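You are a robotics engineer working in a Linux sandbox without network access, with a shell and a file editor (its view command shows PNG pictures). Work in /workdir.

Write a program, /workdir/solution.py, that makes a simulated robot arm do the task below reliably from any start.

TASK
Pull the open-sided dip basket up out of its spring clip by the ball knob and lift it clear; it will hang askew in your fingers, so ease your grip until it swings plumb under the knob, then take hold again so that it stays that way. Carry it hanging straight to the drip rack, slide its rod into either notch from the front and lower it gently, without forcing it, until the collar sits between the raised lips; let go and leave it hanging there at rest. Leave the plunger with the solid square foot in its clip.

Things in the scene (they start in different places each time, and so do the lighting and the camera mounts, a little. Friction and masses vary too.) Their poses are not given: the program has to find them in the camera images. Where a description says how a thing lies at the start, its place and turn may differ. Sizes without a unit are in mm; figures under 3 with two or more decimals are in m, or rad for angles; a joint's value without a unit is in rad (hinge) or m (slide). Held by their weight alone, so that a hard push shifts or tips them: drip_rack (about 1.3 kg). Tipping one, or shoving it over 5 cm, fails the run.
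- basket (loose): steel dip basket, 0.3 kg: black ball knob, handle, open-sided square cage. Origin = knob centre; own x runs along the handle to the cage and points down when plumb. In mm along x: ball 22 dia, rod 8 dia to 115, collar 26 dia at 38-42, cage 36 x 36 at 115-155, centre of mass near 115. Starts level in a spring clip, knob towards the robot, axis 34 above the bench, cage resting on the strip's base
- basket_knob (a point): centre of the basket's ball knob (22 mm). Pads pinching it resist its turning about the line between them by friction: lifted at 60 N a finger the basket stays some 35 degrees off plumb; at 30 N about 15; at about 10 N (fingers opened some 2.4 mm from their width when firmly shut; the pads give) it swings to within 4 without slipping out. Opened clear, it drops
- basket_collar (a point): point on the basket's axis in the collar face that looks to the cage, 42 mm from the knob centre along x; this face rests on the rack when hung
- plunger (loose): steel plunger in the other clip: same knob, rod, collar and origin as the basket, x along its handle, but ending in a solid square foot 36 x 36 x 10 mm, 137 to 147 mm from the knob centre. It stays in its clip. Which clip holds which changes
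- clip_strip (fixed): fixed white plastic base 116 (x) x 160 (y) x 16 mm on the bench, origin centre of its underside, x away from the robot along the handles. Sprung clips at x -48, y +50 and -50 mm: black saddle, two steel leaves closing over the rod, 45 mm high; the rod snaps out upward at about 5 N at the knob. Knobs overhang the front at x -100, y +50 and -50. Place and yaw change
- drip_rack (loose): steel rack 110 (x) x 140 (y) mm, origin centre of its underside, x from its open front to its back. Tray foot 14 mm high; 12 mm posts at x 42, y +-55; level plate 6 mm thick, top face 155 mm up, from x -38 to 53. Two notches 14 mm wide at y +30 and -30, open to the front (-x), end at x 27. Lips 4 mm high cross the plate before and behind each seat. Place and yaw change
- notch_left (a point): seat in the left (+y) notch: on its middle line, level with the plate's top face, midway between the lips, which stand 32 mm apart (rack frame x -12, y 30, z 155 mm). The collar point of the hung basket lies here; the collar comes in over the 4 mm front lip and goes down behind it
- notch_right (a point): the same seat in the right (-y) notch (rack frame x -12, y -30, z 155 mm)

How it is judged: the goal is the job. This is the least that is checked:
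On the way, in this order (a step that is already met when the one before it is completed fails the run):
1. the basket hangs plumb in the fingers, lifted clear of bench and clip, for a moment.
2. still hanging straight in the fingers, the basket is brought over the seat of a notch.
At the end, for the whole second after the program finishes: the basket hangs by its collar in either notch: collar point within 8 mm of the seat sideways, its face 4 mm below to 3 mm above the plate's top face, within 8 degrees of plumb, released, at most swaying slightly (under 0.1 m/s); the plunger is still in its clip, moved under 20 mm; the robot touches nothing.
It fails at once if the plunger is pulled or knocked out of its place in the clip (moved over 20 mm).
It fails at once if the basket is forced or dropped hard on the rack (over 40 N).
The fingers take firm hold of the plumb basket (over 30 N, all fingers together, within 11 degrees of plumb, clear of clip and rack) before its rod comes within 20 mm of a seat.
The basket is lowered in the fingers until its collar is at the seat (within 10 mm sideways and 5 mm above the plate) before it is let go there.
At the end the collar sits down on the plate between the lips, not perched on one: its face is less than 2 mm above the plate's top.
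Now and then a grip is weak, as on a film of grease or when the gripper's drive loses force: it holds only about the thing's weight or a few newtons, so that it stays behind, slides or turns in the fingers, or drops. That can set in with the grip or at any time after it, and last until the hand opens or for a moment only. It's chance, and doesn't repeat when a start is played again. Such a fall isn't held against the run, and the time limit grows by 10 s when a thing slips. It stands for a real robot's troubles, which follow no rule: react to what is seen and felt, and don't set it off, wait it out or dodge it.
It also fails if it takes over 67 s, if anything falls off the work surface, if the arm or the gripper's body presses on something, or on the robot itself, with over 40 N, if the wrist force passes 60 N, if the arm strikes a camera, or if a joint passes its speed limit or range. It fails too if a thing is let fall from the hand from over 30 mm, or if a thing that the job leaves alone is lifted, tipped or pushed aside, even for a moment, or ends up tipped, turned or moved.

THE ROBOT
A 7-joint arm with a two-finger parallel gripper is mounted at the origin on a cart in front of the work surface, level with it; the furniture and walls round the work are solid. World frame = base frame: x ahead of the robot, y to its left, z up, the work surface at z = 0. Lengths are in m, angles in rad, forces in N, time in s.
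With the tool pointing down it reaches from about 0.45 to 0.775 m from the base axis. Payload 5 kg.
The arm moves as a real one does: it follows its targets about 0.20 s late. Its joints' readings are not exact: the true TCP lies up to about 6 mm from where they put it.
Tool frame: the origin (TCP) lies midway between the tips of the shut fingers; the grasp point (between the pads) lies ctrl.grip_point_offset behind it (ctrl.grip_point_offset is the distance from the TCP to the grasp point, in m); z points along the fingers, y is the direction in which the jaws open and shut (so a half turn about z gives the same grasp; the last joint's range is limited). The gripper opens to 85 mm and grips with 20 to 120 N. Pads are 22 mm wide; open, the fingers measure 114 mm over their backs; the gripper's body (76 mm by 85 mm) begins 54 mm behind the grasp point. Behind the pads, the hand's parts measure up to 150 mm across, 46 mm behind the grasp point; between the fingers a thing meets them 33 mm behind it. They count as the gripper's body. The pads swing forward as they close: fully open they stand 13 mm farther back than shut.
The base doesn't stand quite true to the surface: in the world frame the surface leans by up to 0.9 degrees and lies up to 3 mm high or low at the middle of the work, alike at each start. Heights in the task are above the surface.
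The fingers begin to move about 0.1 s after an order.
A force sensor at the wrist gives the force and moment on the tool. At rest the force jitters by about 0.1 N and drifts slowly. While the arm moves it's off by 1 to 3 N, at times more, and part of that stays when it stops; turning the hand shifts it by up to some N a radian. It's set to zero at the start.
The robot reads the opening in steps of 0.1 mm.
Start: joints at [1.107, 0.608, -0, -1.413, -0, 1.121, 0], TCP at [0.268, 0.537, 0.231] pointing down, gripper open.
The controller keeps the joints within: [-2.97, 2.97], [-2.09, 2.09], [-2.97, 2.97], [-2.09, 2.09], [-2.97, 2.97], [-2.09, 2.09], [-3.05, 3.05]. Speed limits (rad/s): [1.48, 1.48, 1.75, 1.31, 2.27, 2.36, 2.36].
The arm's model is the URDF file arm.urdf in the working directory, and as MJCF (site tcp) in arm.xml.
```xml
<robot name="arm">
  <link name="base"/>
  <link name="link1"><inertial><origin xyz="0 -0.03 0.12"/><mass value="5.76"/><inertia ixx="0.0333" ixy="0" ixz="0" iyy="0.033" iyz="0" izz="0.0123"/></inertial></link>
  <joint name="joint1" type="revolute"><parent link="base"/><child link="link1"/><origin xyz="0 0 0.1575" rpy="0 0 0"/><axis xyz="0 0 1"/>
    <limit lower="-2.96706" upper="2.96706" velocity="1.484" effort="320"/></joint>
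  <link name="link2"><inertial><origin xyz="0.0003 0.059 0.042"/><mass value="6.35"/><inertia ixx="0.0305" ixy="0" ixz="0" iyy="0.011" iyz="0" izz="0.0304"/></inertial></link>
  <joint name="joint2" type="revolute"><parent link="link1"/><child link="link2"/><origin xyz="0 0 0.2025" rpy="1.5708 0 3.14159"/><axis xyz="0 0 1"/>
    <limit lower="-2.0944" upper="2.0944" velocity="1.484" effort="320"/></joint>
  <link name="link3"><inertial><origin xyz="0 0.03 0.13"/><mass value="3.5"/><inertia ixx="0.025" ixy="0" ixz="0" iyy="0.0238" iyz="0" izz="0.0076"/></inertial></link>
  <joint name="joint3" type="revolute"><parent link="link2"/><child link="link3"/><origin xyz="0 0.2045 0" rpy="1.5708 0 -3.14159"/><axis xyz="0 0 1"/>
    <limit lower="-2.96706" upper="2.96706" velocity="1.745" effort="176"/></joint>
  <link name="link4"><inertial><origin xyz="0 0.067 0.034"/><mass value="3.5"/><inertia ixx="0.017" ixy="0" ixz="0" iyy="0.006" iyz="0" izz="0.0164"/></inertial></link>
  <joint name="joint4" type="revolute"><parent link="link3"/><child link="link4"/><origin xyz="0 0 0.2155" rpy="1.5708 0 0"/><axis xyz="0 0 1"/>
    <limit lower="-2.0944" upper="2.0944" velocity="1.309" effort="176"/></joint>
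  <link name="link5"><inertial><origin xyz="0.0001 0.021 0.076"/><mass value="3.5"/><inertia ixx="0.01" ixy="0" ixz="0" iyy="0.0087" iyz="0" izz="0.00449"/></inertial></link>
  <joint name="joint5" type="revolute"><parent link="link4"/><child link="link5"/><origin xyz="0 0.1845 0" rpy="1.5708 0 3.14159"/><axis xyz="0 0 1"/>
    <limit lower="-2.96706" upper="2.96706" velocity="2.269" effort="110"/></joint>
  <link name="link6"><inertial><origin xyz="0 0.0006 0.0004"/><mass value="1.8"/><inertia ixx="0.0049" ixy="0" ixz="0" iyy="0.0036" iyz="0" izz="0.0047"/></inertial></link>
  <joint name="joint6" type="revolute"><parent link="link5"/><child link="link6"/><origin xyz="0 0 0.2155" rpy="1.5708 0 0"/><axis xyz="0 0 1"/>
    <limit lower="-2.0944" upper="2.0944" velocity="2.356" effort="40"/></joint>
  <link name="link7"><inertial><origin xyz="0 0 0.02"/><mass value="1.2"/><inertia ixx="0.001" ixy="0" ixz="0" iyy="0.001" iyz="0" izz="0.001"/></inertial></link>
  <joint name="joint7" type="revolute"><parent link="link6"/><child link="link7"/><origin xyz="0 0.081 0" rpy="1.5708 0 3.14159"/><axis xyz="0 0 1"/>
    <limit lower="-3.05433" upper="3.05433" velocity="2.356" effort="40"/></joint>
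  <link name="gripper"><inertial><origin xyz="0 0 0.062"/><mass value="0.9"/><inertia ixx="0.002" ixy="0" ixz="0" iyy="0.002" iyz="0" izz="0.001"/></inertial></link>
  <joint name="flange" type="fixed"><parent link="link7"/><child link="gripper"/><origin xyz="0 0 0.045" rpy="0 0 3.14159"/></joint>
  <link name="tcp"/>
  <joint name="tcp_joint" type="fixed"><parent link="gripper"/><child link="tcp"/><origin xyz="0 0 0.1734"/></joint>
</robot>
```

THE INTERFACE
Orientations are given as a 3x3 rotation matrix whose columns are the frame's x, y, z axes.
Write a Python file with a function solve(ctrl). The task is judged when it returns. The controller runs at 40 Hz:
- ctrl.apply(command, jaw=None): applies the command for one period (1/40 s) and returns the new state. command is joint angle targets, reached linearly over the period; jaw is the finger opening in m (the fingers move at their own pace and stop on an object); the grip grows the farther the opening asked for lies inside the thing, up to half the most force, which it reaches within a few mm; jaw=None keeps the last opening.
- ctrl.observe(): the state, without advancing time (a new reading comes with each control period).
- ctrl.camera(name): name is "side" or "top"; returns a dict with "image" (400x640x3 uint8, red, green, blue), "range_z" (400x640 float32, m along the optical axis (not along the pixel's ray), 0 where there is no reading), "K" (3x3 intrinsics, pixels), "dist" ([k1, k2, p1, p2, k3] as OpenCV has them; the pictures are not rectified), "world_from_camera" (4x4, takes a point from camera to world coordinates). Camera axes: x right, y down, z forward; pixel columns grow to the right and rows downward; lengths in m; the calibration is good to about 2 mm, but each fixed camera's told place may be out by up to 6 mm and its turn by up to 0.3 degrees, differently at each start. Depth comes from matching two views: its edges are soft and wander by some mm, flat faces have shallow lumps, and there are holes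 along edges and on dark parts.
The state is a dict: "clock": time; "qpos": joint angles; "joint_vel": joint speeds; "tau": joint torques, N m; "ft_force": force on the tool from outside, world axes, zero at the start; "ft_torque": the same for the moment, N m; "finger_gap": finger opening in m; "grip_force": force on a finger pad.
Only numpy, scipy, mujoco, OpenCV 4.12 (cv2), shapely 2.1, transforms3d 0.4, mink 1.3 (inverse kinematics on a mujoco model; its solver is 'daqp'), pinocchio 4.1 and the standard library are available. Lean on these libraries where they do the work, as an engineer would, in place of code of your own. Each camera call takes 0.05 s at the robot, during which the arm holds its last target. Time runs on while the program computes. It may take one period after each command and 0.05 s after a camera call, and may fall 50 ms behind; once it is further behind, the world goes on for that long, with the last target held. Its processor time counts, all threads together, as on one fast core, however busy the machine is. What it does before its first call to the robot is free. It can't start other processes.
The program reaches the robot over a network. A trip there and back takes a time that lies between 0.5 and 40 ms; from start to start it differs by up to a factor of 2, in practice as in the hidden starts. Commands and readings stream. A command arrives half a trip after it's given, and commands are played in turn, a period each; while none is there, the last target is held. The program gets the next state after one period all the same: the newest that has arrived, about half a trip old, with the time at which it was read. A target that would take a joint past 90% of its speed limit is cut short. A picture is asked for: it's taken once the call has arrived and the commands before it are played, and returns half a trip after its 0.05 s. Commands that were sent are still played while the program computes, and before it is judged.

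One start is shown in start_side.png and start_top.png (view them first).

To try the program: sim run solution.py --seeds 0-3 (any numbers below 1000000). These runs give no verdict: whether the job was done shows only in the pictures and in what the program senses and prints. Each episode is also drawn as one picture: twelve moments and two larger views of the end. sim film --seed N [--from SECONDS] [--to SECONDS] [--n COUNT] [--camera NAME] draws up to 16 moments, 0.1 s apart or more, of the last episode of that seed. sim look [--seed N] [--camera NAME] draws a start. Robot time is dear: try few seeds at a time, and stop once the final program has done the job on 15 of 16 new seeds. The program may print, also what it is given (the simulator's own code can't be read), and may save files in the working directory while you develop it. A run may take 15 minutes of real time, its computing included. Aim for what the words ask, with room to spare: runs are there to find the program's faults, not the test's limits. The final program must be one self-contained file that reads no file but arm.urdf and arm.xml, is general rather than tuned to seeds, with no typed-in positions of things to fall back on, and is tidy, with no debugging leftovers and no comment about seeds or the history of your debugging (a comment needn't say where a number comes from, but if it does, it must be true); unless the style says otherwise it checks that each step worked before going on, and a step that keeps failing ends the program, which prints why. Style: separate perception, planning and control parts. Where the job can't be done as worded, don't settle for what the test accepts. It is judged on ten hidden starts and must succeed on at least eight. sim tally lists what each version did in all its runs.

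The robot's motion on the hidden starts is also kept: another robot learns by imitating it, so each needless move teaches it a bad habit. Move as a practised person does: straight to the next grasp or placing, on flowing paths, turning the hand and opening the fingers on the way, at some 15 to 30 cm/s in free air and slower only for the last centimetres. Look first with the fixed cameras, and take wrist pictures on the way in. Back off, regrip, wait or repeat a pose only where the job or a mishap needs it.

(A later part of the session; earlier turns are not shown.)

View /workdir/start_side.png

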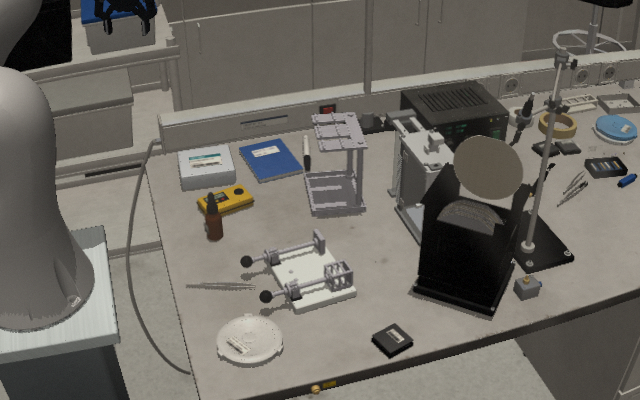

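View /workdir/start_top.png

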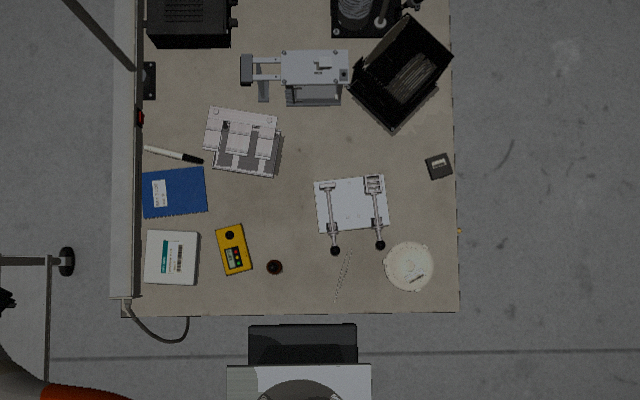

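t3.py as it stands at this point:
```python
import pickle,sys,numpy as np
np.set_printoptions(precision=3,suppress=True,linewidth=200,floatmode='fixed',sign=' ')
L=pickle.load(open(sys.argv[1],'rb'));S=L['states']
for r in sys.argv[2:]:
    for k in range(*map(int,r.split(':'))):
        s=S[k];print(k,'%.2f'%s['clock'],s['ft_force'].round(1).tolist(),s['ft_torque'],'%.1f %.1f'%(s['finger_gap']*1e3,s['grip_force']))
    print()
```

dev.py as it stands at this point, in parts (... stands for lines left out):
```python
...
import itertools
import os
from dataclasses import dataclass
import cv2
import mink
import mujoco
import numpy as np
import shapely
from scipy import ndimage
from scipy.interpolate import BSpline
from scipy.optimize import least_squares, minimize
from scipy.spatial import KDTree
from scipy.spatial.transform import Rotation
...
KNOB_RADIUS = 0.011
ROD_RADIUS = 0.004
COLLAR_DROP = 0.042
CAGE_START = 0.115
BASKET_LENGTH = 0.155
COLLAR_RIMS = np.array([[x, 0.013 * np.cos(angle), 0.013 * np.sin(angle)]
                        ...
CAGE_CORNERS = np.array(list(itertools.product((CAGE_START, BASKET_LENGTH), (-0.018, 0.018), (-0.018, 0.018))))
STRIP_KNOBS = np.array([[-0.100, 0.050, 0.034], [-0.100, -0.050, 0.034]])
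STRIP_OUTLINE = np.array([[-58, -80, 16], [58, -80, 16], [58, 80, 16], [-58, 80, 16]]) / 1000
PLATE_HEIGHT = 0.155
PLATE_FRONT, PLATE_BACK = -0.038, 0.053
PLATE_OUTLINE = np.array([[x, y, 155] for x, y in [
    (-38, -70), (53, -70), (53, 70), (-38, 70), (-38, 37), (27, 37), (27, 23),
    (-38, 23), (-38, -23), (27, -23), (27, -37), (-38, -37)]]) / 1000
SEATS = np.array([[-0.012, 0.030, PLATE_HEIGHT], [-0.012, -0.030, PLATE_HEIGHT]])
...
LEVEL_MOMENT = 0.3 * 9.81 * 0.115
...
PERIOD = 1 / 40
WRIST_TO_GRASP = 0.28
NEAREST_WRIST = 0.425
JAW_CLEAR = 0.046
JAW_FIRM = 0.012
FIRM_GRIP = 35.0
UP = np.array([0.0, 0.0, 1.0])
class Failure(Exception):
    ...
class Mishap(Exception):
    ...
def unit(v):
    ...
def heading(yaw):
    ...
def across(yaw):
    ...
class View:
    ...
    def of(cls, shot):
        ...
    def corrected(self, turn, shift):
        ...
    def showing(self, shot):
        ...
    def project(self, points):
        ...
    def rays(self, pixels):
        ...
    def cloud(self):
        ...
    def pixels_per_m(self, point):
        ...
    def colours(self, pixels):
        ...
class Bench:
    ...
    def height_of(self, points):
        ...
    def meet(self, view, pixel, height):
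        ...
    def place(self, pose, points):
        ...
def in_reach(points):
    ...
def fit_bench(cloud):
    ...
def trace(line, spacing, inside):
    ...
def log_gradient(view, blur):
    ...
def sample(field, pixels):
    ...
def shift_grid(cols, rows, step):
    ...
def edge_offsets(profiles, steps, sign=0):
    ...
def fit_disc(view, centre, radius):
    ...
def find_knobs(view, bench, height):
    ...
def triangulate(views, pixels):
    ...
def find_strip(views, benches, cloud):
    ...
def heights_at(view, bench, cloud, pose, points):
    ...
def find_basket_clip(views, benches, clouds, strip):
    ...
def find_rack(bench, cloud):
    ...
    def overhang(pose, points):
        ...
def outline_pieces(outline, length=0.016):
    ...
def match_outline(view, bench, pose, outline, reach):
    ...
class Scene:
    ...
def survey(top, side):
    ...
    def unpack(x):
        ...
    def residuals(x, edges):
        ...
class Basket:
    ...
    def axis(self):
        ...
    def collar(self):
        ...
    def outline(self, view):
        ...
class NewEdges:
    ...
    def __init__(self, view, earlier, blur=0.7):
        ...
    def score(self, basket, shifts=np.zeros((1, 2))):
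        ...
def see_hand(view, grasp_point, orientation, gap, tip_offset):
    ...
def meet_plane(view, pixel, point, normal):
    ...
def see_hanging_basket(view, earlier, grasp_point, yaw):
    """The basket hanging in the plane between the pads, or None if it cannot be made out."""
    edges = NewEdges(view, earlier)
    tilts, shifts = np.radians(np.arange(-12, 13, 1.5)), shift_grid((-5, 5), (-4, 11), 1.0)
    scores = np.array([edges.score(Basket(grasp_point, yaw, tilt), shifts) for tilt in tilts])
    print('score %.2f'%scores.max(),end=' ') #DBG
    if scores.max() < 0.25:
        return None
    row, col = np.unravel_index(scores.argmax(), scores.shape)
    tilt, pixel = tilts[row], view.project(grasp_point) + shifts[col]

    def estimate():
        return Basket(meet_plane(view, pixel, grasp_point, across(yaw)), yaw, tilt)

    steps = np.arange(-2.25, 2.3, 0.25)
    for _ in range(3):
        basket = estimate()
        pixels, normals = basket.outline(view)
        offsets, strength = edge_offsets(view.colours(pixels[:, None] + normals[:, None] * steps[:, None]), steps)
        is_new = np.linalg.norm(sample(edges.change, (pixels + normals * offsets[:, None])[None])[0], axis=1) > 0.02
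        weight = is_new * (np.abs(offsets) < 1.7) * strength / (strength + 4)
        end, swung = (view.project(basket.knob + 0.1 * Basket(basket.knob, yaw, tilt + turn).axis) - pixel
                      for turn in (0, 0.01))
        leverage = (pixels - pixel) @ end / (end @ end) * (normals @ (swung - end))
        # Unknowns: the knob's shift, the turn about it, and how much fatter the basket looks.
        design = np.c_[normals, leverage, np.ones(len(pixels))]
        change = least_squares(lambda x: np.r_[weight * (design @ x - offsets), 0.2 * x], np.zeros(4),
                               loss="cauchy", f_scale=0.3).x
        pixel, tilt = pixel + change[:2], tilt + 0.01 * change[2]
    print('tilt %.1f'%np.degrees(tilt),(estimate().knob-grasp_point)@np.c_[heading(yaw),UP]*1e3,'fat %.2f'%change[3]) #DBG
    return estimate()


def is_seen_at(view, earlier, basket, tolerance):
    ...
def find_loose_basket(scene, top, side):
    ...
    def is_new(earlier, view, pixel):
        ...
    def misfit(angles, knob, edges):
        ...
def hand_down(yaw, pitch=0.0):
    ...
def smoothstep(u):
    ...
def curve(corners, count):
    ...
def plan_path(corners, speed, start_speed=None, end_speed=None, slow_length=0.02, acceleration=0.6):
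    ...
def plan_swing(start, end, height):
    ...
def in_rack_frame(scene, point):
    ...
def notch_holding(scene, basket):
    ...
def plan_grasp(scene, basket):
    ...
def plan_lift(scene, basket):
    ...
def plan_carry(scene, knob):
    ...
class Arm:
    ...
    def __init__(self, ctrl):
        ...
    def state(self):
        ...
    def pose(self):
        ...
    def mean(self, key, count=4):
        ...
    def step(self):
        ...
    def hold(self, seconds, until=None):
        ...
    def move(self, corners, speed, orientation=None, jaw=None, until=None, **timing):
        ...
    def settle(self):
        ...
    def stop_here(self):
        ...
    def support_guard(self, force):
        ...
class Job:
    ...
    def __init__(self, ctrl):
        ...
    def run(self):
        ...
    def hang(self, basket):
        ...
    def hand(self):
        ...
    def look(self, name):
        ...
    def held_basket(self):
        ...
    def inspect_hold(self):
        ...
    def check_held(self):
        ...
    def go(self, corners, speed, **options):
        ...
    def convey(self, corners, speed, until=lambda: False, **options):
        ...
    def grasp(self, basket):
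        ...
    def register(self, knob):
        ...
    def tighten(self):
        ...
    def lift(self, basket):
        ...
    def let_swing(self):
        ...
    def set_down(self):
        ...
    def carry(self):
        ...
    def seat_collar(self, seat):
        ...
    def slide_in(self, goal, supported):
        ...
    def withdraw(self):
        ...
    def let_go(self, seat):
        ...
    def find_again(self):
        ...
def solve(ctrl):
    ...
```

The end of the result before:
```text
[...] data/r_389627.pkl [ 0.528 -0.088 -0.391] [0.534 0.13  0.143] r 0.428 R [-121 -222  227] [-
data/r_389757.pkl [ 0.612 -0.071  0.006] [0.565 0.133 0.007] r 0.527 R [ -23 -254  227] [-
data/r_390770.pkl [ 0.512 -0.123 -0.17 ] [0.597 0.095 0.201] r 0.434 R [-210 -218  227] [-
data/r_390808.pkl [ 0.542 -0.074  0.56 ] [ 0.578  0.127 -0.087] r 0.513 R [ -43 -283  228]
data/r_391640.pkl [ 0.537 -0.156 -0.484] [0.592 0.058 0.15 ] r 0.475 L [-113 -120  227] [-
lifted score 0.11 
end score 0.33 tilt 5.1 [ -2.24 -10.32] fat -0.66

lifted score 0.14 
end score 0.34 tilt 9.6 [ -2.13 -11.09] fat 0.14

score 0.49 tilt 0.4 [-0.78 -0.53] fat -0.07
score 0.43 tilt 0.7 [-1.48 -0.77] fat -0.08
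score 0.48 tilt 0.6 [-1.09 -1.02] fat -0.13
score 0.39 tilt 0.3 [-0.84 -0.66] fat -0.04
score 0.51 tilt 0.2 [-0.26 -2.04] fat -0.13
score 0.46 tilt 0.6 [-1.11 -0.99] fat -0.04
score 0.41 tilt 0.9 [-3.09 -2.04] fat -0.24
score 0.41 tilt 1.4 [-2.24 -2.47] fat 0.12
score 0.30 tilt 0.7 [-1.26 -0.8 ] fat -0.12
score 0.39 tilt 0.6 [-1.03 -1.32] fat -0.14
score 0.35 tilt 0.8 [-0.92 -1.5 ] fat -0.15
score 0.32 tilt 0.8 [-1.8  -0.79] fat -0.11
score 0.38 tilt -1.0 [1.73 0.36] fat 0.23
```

```bash
cd /workdir; sed -i 's/scores.max() < 0.25/scores.max() < 0.22/' dev.py
cat > fault.sh <<'E'
# phase delay jaw seed
cat dev.py log.py > faulty.py; cat >> faulty.py <<F

def fault(L,jaw):
    m=dict(L['marks'][::-1])
    if '$1' in m and len(L['states'])>=m['$1']+$2 and not L.get('over'):
        if jaw>.026:L['over']=1
        return max(jaw,$3)
    return jaw
F
sim run faulty.py --seeds $4
E
sh fault.sh lift 0 .0214 10; sh fault.sh lift 38 .0216 27; sh fault.sh let_swing 30 .0211 21; sh fault.sh carry 40 .022 22; sh fault.sh seat_collar 58 .022 23;  sh fault.sh let_swing 45 .022 24
```

```text
seed 10: ran (30.77 s, 1.97 s of it while the program computed)
  peaks (forces smoothed over 0.04 s; joint_speed as a share of its limit): {'wrist_N': 6.57, 'joint_speed': 0.55}
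  printed:
    finger 0.22 aside -5.572500000000001 offset [ 3.9  -7.39 -2.93] yaw -0.35465784716017534
    score 0.15 felt 1.2
    Mishap: the grip stayed weak.
    knob 0.275 [1.43 4.13]
    score 0.18 loose 0.5421791560264067 Basket(knob=array([0.27, 0.03, 0.01]), yaw=np.float64(-0.38000366511139033), tilt=np.float64(1.5523252930451108)) 52
    Mishap: the knob slipped out of the fingers.
    knob 0.35 [-0.35  4.4 ]
    Stopped: the basket was lost and is not to be seen
    data/r_378467.pkl grasp:0 register:156 tighten:199 lift:222 let_swing:290 tighten:341 set_down:365 find_again:599 grasp:697 tighten:850 lift:884 find_again:956
seed 10 drawn, picture: /workdir/pics/film_51_10.png
1 run
seed 27: ran (22.87 s, 2.77 s of it while the program computed)
  peaks (forces smoothed over 0.04 s; joint_speed as a share of its limit): {'wrist_N': 6.6, 'joint_speed': 0.4}
  printed:
    finger 0.52 aside -5.295000000000001 offset [ 0.32 -5.4   0.68] yaw 0.2757520818084913
    score 0.18 felt 2.2
    Mishap: the grip stayed weak.
    knob 0.525 [ 2.91 -2.57]
    loose 0.18572888850175723 Basket(knob=array([0.45, 0.19, 0.6 ]), yaw=np.float64(3.020564279486554), tilt=np.float64(0.6799181998211692)) 849
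    Stopped: the basket was lost and is not to be seen
    data/r_377800.pkl grasp:0 register:177 tighten:217 lift:240 let_swing:308 tighten:359 set_down:383 find_again:617
seed 27 drawn, picture: /workdir/pics/film_52_27.png
1 run
seed 21: ran (50.98 s, 3.3 s of it while the program computed)
  peaks (forces smoothed over 0.04 s; joint_speed as a share of its limit): {'wrist_N': 11.91, 'joint_speed': 0.45}
  printed:
    finger 0.53 aside -8.847000000000001 offset [ 1.89 -8.68 -0.36] yaw 0.29993569895381644
    Mishap: the knob slipped out of the fingers.
    knob 1.0 [ 0.19 -0.57]
    Mishap: the knob slipped out of the fingers.
    knob 0.975 [2.76 0.93]
    loose 0.33844539668566737 Basket(knob=array([ 0.42, -0.15,  0.03]), yaw=np.float64(0.3297299128988659), tilt=np.float64(1.5812107243347835)) 100
    score 0.61 tilt -0.5 [ 0.42 -3.83] fat -0.13
    felt -14.2
    Mishap: the grip stayed weak.
    knob 1.0 [-5.88  0.18]
    loose 0.6247659932462908 Basket(knob=array([ 0.51, -0.11,  0.17]), yaw=np.float64(-1.3112000115701967), tilt=np.float64(0.03197589874267579)) 91
    score 0.47 tilt 2.7 [-1.29 -0.88] fat 0.29
    felt -3.8
    score 0.57 tilt -1.2 [ 0.59 -2.55] fat -0.14
    felt -17.4
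    contact [-0.06  0.   -0.18]
    knob 0.95 [ 0.39 -0.24]
    The basket hangs in the rack.
    data/r_388415.pkl grasp:0 register:169 tighten:204 lift:227 find_again:316 grasp:316 tighten:382 lift:416 find_again:505 grasp:627 tighten:782 lift:816 let_swing:884 tighten:935 set_down:954 find_again:1162 grasp:1263 tighten:1401 lift:1435 let_swing:1471 tighten:1522 carry:1542 seat_collar:1617 let_go:1737
seed 21 drawn, picture: /workdir/pics/film_53_21.png
1 run
seed 22: stopped at 25.47 s: the force at the wrist passed 60 N (25.47 s, 1.52 s of it while the program computed)
  peaks (forces smoothed over 0.04 s; joint_speed as a share of its limit): {'wrist_N': 80.45, 'joint_speed': 0.45}
  printed:
    finger 0.25 aside -2.7420000000000013 offset [ 4.29 -1.72 -3.64] yaw 0.25136051153872097
    score 0.58 tilt 0.1 [ 1.57 -5.46] fat 0.07
    felt -5.7
    score 0.23 tilt 14.4 [1.92 8.45] fat 0.05
    felt -2.7
    score 0.23 tilt 12.9 [4.83 4.2 ] fat -0.37
    felt 0.4
    Mishap: the grip stayed weak.
    knob 0.2 [-0.44  0.67]
    score 0.20 loose 0.5762451913484503 Basket(knob=array([0.37, 0.08, 0.02]), yaw=np.float64(0.01376585586306486), tilt=np.float64(1.5498696293640801)) 29
    data/r_391808.pkl grasp:0 register:157 tighten:203 lift:226 let_swing:294 tighten:345 carry:365 seat_collar:433 let_swing:433 tighten:484 set_down:510 find_again:755 grasp:846
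seed 22 drawn, picture: /workdir/pics/film_54_22.png
1 run
seed 23: ran (25.38 s, 0.88 s of it while the program computed)
  peaks (forces smoothed over 0.04 s; joint_speed as a share of its limit): {'wrist_N': 6.71, 'joint_speed': 0.44}
  printed:
    finger 0.47 aside 0.0 offset [ 4.15 -1.05  0.13] yaw -0.24458032652505723
    score 0.60 tilt 1.2 [ 0.68 -2.05] fat -0.02
    felt -2.0
    score 0.51 tilt 0.7 [-1.3  -4.62] fat -0.24
    felt -9.7
    contact [-0.81 -0.01  7.03]
    The collar did not come down between the lips; lifting it to aim again.
    score 0.50 tilt -0.1 [  0.81 -23.39] fat -0.30
    felt -2.3
    contact [ 0.02  0.01 -4.94]
    The collar did not come down between the lips; lifting it to aim again.
    score 0.45 tilt -0.2 [  1.69 -29.24] fat -0.16
    felt -2.5
    contact [-0.   -0.01 -4.96]
    The collar did not come down between the lips; lifting it to aim again.
    Stopped: the collar does not go down between the lips
    data/r_372768.pkl grasp:0 register:170 tighten:220 lift:243 let_swing:311 tighten:362 carry:382 seat_collar:460
seed 23 drawn, picture: /workdir/pics/film_55_23.png
1 run
seed 24: ran (33.52 s, 4.35 s of it while the program computed)
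  peaks (forces smoothed over 0.04 s; joint_speed as a share of its limit): {'wrist_N': 7.16, 'joint_speed': 0.53}
  printed:
    finger 0.54 aside -3.9630000000000014 offset [ 5.11 -4.23 -1.33] yaw -0.05123839057523871
    score 0.12 felt 1.1
    Mishap: the grip stayed weak.
    knob 0.0 [-0.58  4.58]
    score 0.15 loose 0.6038021186071387 Basket(knob=array([ 0.25, -0.06,  0.01]), yaw=np.float64(0.06579265763053244), tilt=np.float64(1.5500574650574386)) 993
    Mishap: the knob slipped out of the fingers.
    knob 0.0 [-3.94 -0.74]
    Stopped: the basket was lost and is not to be seen
    data/r_388116.pkl grasp:0 register:157 tighten:202 lift:225 let_swing:293 tighten:344 set_down:364 find_again:598 grasp:692 tighten:856 lift:890 find_again:963
seed 24 drawn, picture: /workdir/pics/film_56_24.png
1 run
```

View /workdir/pics/film_51_10.png

View /workdir/pics/film_52_27.png

View /workdir/pics/film_54_22.png

```bash
cd /workdir; python t3.py data/r_388415.pkl 220:320:4 410:505:4 810:960:5;python t3.py data/r_378467.pkl 222:345:5
```

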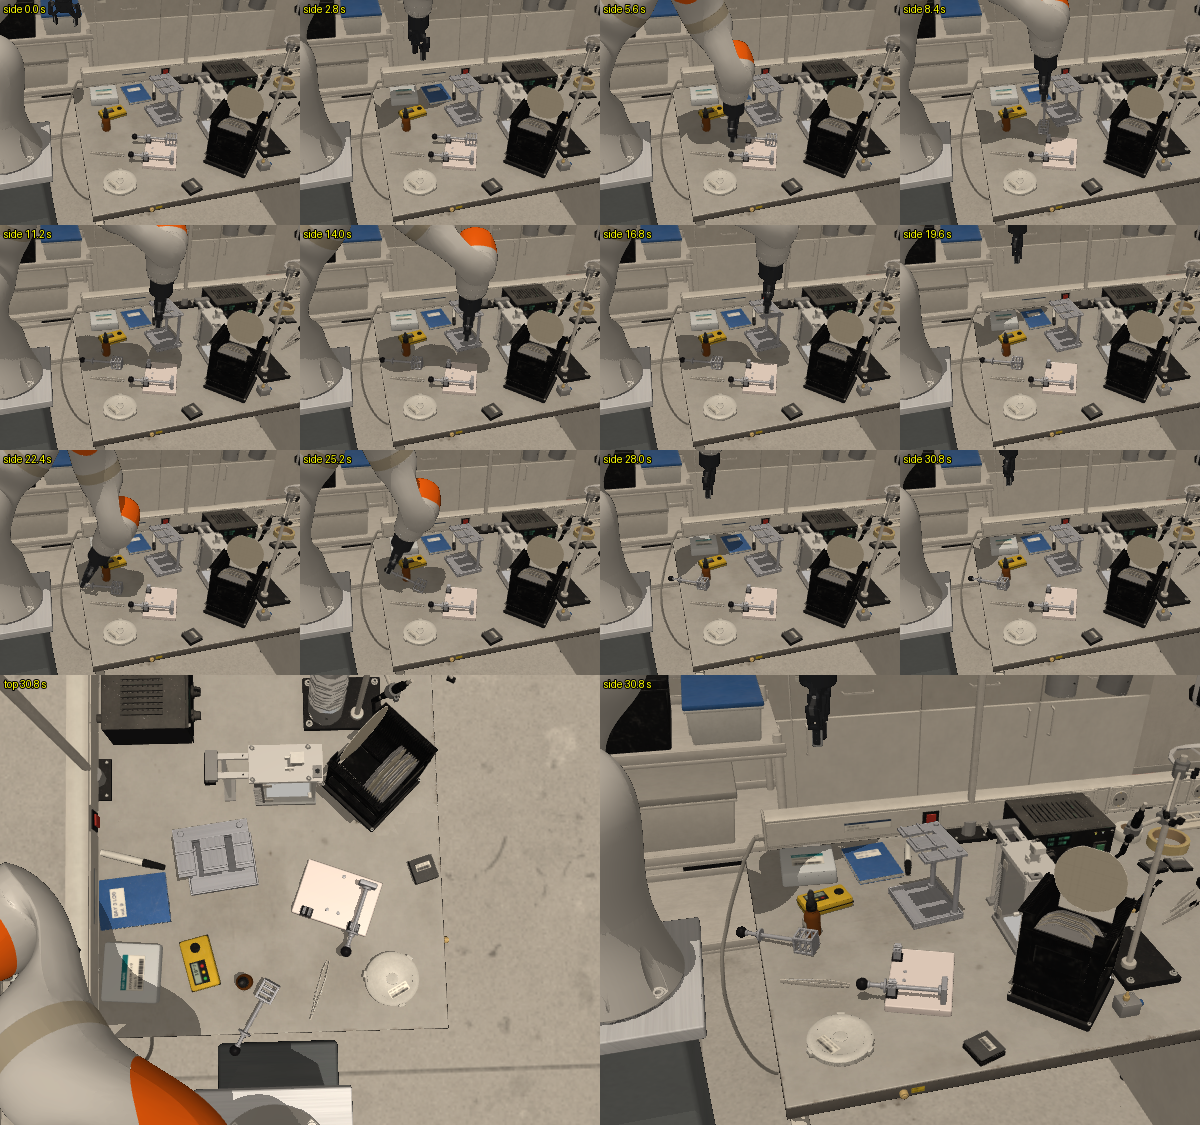

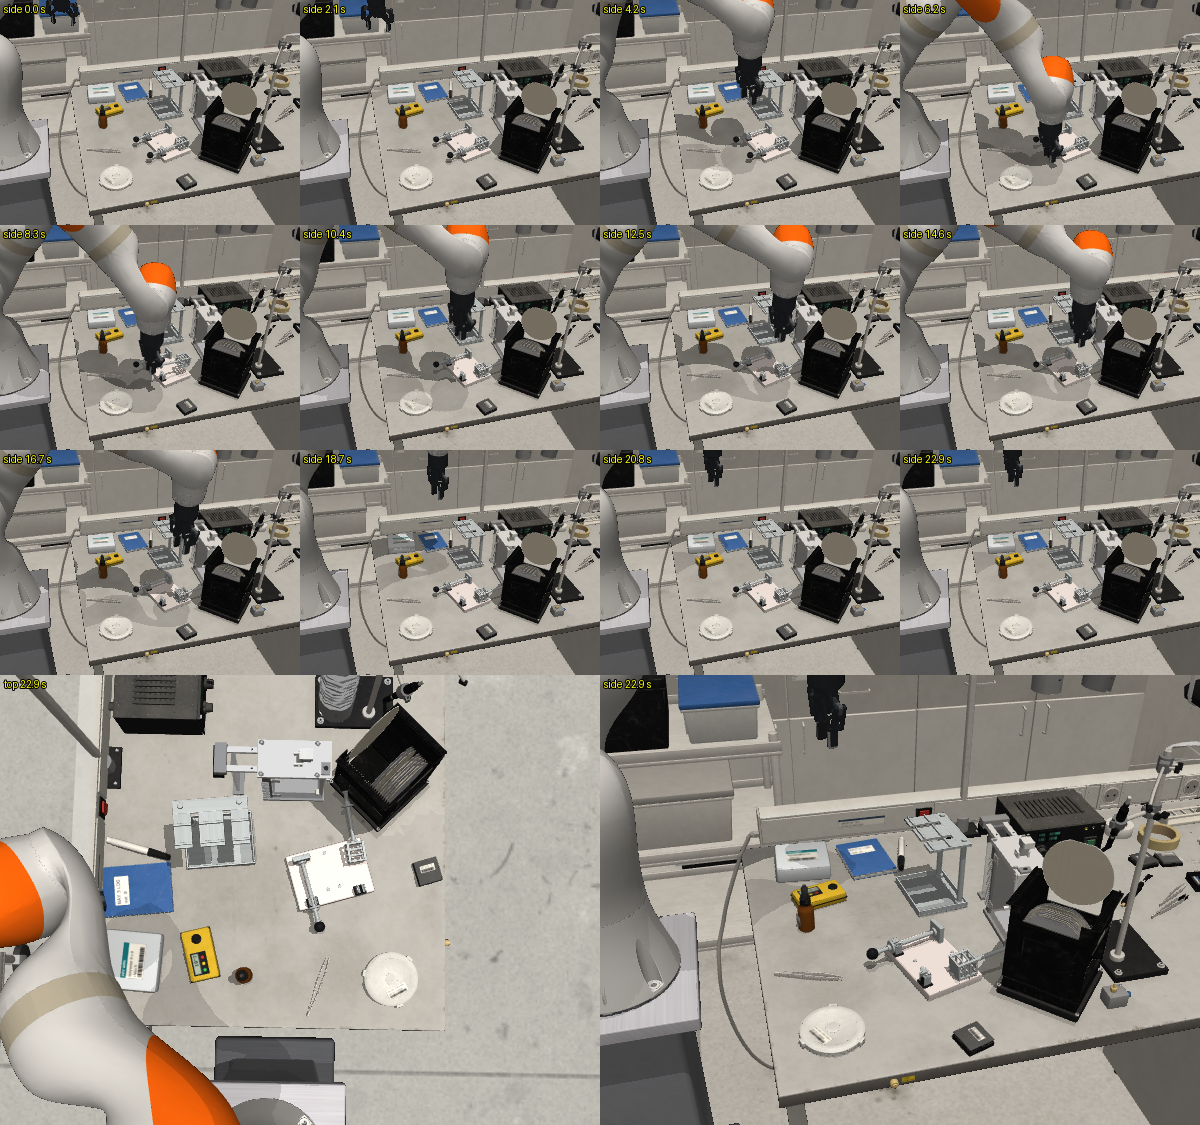

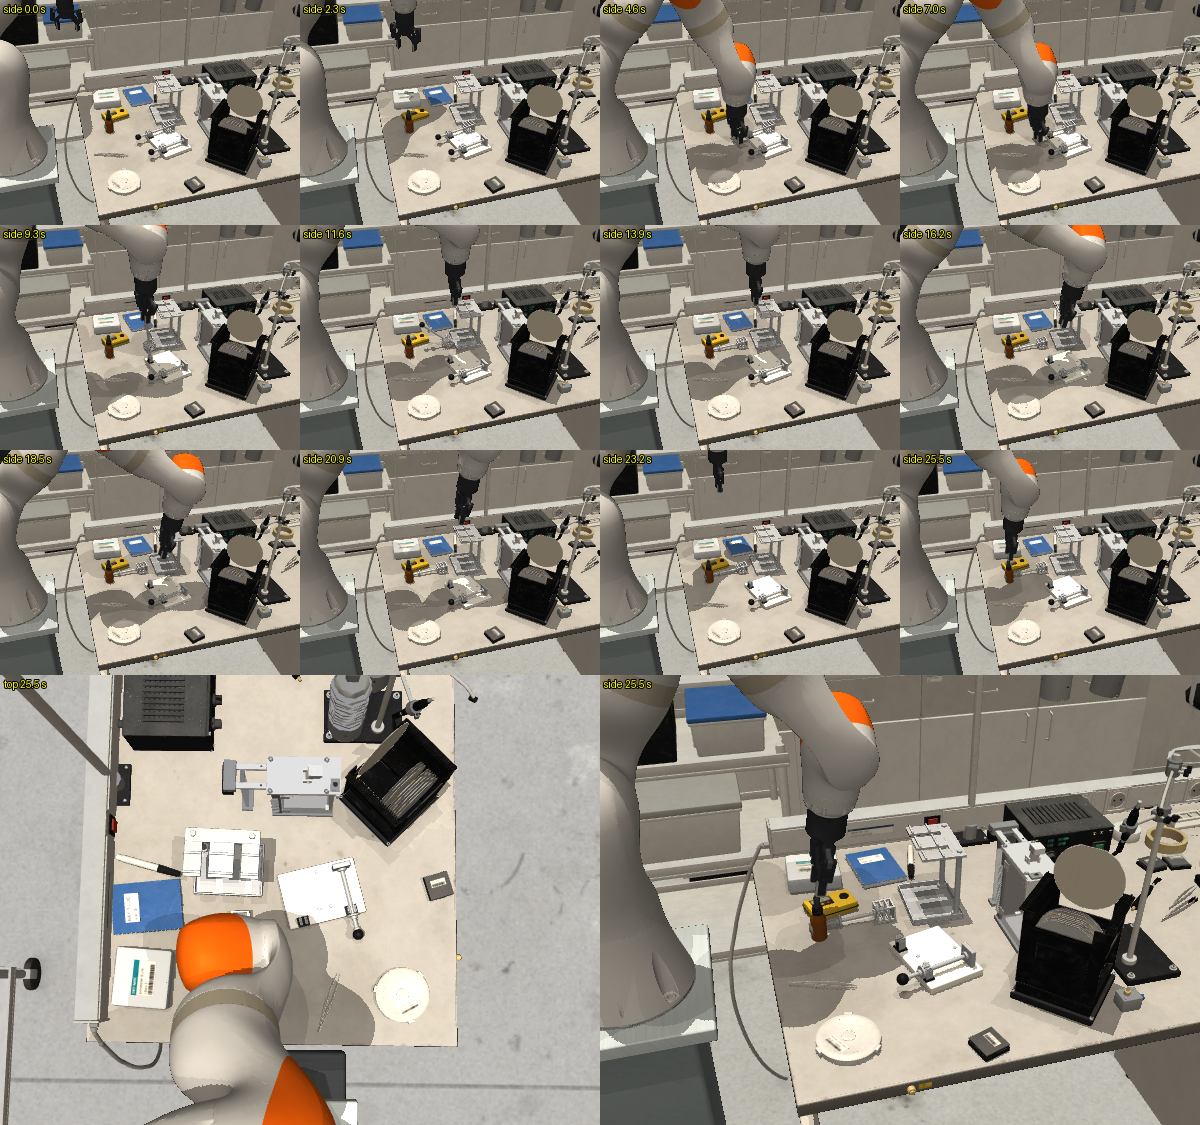

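```text
220 7.03 [-0.4, 1.0, 2.1] [ 0.265  0.100  0.057] 20.2 24.8
224 7.13 [-0.4, 1.0, 3.4] [ 0.300  0.159  0.081] 19.4 45.0
228 7.23 [0.5, 0.3, 2.3] [ 0.079  0.001  0.003] 18.9 58.4
232 7.33 [0.4, 0.3, -1.5] [ 0.144  0.025  0.005] 20.5 14.1
236 7.43 [0.3, 0.0, -1.5] [ 0.087  0.050  0.013] 21.0 8.3
240 7.53 [0.3, -0.3, -0.9] [ 0.087  0.042  0.016] 21.0 8.1
244 7.63 [0.1, 0.5, -1.1] [ 0.113  0.035  0.014] 21.0 7.8
248 7.73 [0.3, 0.5, -1.2] [ 0.129  0.045 -0.001] 21.0 7.4
252 7.83 [0.6, 0.6, -0.4] [ 0.078  0.039 -0.013] 21.0 5.3
256 7.93 [0.6, 0.3, -0.5] [-0.011 -0.005 -0.008] 12.5 0.0
260 8.03 [0.3, -0.8, 4.2] [-0.004  0.001  0.009] 12.0 0.0
264 8.13 [-0.2, 0.3, 0.5] [ 0.001 -0.003  0.002] 18.5 0.0
268 8.23 [0.6, -0.4, -0.8] [ 0.006  0.019  0.004] 21.2 0.0
272 8.33 [0.3, -0.3, -0.5] [ 0.004  0.009  0.007] 26.2 0.0
276 8.43 [0.2, -0.5, -0.2] [-0.002  0.005  0.007] 33.7 0.0
280 8.53 [0.1, -0.3, 0.0] [ 0.000  0.013  0.009] 34.0 0.0
284 8.63 [0.2, -0.3, -1.1] [ 0.002  0.014  0.011] 34.1 0.0
288 8.73 [-0.3, -0.0, -1.6] [-0.010 -0.007 -0.006] 35.9 0.0
292 8.83 [0.1, -0.8, -0.9] [ 0.004  0.005  0.013] 41.0 0.0
296 8.93 [0.5, -0.6, 0.7] [-0.004  0.006  0.018] 45.4 0.0
300 9.03 [0.4, -0.2, 0.7] [-0.013 -0.006 -0.001] 46.0 0.0
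304 9.13 [0.2, -0.1, 0.7] [ 0.008  0.003  0.005] 46.0 0.0
308 9.23 [0.6, 0.4, 0.2] [-0.005  0.014 -0.001] 46.0 0.0
312 9.33 [0.3, -0.3, 0.1] [ 0.005  0.006  0.005] 46.0 0.0
316 9.53 [0.4, 0.0, 0.2] [-0.010  0.008  0.014] 46.0 0.0

410 11.88 [-0.3, 0.4, 2.6] [ 0.068  0.127  0.005] 20.0 29.6
414 11.97 [-0.4, 0.5, 3.6] [ 0.068  0.157  0.018] 19.2 50.5
418 12.07 [-0.5, 0.2, 3.8] [ 0.074  0.166  0.012] 18.9 57.3
422 12.18 [0.2, 0.2, 0.3] [ 0.071  0.054  0.016] 19.9 30.3
426 12.28 [-0.2, 1.0, -3.4] [ 0.210  0.059  0.000] 19.9 29.2
430 12.38 [-0.2, 0.9, -4.0] [ 0.254  0.082 -0.003] 19.9 27.9
434 12.47 [0.3, 1.3, -3.2] [ 0.288  0.099 -0.010] 19.9 25.9
438 12.57 [0.1, 1.4, -3.4] [ 0.286  0.115  0.014] 19.9 23.6
442 12.68 [-1.3, 0.5, 13.3] [ 0.032  0.154  0.015] 16.9 23.5
446 12.78 [0.2, 0.8, -0.5] [-0.003  0.026 -0.010] 12.0 0.0
450 12.88 [0.4, -0.8, 1.9] [-0.005 -0.000  0.021] 15.5 0.0
454 12.97 [0.1, -0.3, -0.4] [ 0.006  0.007 -0.002] 20.6 0.0
458 13.07 [0.7, -0.6, -0.1] [ 0.014  0.028  0.014] 24.3 0.0
462 13.18 [0.0, -0.0, -0.2] [ 0.006  0.017  0.015] 32.2 0.0
466 13.28 [-0.1, -0.6, -0.1] [ 0.007  0.011  0.012] 34.0 0.0
470 13.38 [0.5, -0.3, -0.7] [-0.007  0.004 -0.001] 34.1 0.0
474 13.47 [-0.1, -0.5, -1.3] [ 0.014  0.010  0.006] 35.0 0.0
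478 13.57 [0.2, -0.1, -0.8] [ 0.000  0.025 -0.004] 38.6 0.0
482 13.68 [-0.8, -1.2, -0.2] [ 0.005  0.007  0.006] 44.1 0.0
486 13.78 [0.6, -1.0, 0.6] [ 0.009  0.010  0.017] 46.0 0.0
490 13.88 [0.5, -0.1, 0.9] [ 0.006  0.017  0.015] 46.0 0.0
494 13.97 [1.1, -0.1, 1.2] [-0.006  0.017  0.001] 46.0 0.0
498 14.07 [0.2, -0.5, 0.2] [ 0.003  0.022  0.009] 46.0 0.0
502 14.18 [0.8, 0.1, 0.3] [-0.006  0.030  0.001] 46.0 0.0

810 23.34 [-0.3, 0.4, 2.9] [ 0.100  0.140  0.021] 20.0 29.5
815 23.47 [-0.4, -0.1, 3.7] [ 0.054  0.181  0.031] 19.0 59.1
820 23.59 [-0.4, 0.2, 3.8] [ 0.086  0.180  0.025] 18.9 58.4
825 23.72 [0.3, 2.2, -4.3] [ 0.422  0.072  0.035] 18.9 58.6
830 23.84 [0.6, 1.5, -5.9] [ 0.299 -0.014  0.045] 18.9 58.7
835 23.97 [0.5, 0.8, -0.7] [ 0.209  0.150  0.033] 18.9 59.0
840 24.09 [0.3, -0.4, -3.5] [-0.087  0.195  0.007] 18.9 58.9
845 24.22 [0.0, -0.7, -3.7] [-0.122  0.271  0.011] 18.9 58.8
850 24.34 [0.4, 0.9, -2.7] [-0.092  0.248  0.009] 18.9 58.7
855 24.47 [0.1, -0.6, -2.9] [-0.149  0.390  0.001] 18.9 58.6
860 24.59 [-0.5, -0.6, -3.6] [-0.160  0.396  0.005] 18.9 58.6
865 24.72 [0.2, -0.5, -3.6] [-0.124  0.285  0.011] 18.9 58.6
870 24.84 [1.1, -0.1, -3.7] [-0.128  0.309  0.004] 18.9 58.6
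875 24.97 [1.4, -0.4, -1.8] [-0.076  0.154  0.008] 18.9 58.7
880 25.09 [0.9, -0.5, -2.6] [-0.127  0.261  0.000] 18.9 58.7
885 25.22 [0.8, -0.9, -2.5] [-0.103  0.237  0.017] 18.9 58.7
890 25.34 [-0.1, -0.0, -3.1] [-0.118  0.267  0.000] 18.9 58.7
895 25.47 [0.7, -0.6, -2.8] [-0.041  0.106  0.014] 19.4 40.6
900 25.59 [1.1, -0.1, -3.4] [-0.033  0.062  0.012] 19.8 31.8
905 25.72 [0.2, -0.4, -3.6] [-0.060  0.112  0.007] 20.1 23.7
910 25.84 [-0.4, -0.5, -3.5] [-0.096  0.184  0.013] 20.4 16.6
915 25.97 [-0.3, -0.7, -3.3] [-0.082  0.139  0.016] 20.8 12.2
920 26.09 [0.4, -0.3, -3.5] [-0.000 -0.065  0.016] 21.1 6.6
925 26.22 [0.8, -0.4, -3.3] [ 0.009 -0.120  0.004] 21.1 6.2
930 26.34 [0.1, -0.4, -3.3] [-0.012 -0.006  0.006] 21.1 6.2
935 26.47 [-0.4, -0.6, -3.4] [-0.050  0.078  0.017] 21.1 6.2
940 26.59 [-0.2, -0.4, -3.2] [-0.039  0.060  0.015] 21.1 6.2
945 26.72 [0.2, -0.3, -3.5] [-0.004 -0.072  0.017] 21.1 6.2
950 26.84 [0.4, -0.3, -3.1] [ 0.007 -0.106  0.010] 21.1 6.2
955 27.06 [-0.4, -0.6, -3.5] [-0.045  0.071  0.024] 21.1 6.2

222 6.64 [-0.9, 2.3, 4.6] [ 0.255  0.277  0.023] 19.0 58.3
227 6.77 [0.6, 1.1, 1.5] [ 0.097  0.034  0.022] 20.3 8.6
232 6.89 [1.5, 2.8, -4.2] [ 0.395 -0.161  0.016] 21.4 3.1
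237 7.02 [1.4, 0.4, -4.5] [-0.025 -0.147  0.001] 21.4 3.0
242 7.14 [2.0, -0.2, -0.3] [ 0.024 -0.106  0.019] 21.4 3.1
247 7.27 [0.9, -0.7, -1.9] [-0.042 -0.100  0.007] 21.4 3.1
252 7.39 [1.0, 0.3, -1.6] [-0.046 -0.068  0.009] 21.4 3.1
257 7.52 [0.7, -0.2, 0.0] [-0.031 -0.085 -0.007] 21.4 3.1
262 7.64 [0.5, -0.0, -1.3] [-0.037 -0.037 -0.002] 21.4 3.1
267 7.77 [0.4, 0.1, -1.9] [-0.041 -0.064 -0.004] 21.4 3.1
272 7.89 [0.9, 0.1, -2.7] [-0.061 -0.141 -0.010] 21.4 3.1
277 8.02 [2.1, -1.0, -4.2] [-0.120 -0.257 -0.012] 21.4 3.0
282 8.14 [1.4, 1.0, -5.4] [-0.119 -0.215  0.000] 21.4 2.9
287 8.27 [1.5, 0.6, -2.4] [-0.074 -0.096  0.002] 21.4 3.0
292 8.39 [0.2, 0.8, -2.8] [-0.025  0.011 -0.015] 21.4 3.0
297 8.52 [0.1, 0.6, -3.0] [ 0.021  0.107  0.006] 21.5 1.8
302 8.64 [0.2, 0.5, 0.9] [-0.030  0.020  0.000] 21.9 0.0
307 8.77 [0.0, 0.3, 0.2] [-0.013  0.011 -0.009] 22.3 0.0
312 8.89 [0.1, 0.3, 0.0] [-0.015  0.015 -0.001] 22.6 0.0
317 9.02 [0.3, 0.2, 0.3] [-0.015  0.007  0.006] 23.1 0.0
322 9.14 [0.5, 0.4, 0.3] [-0.010  0.016  0.004] 23.2 0.0
327 9.27 [0.1, 0.2, 0.2] [-0.002  0.008 -0.002] 23.0 0.0
332 9.39 [0.3, -0.0, 0.1] [-0.007  0.011 -0.005] 22.8 0.0
337 9.52 [0.3, 0.2, 0.1] [-0.011  0.014  0.003] 22.4 0.0
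342 9.64 [0.3, 0.3, 0.1] [-0.005  0.013 -0.007] 22.2 0.0
```

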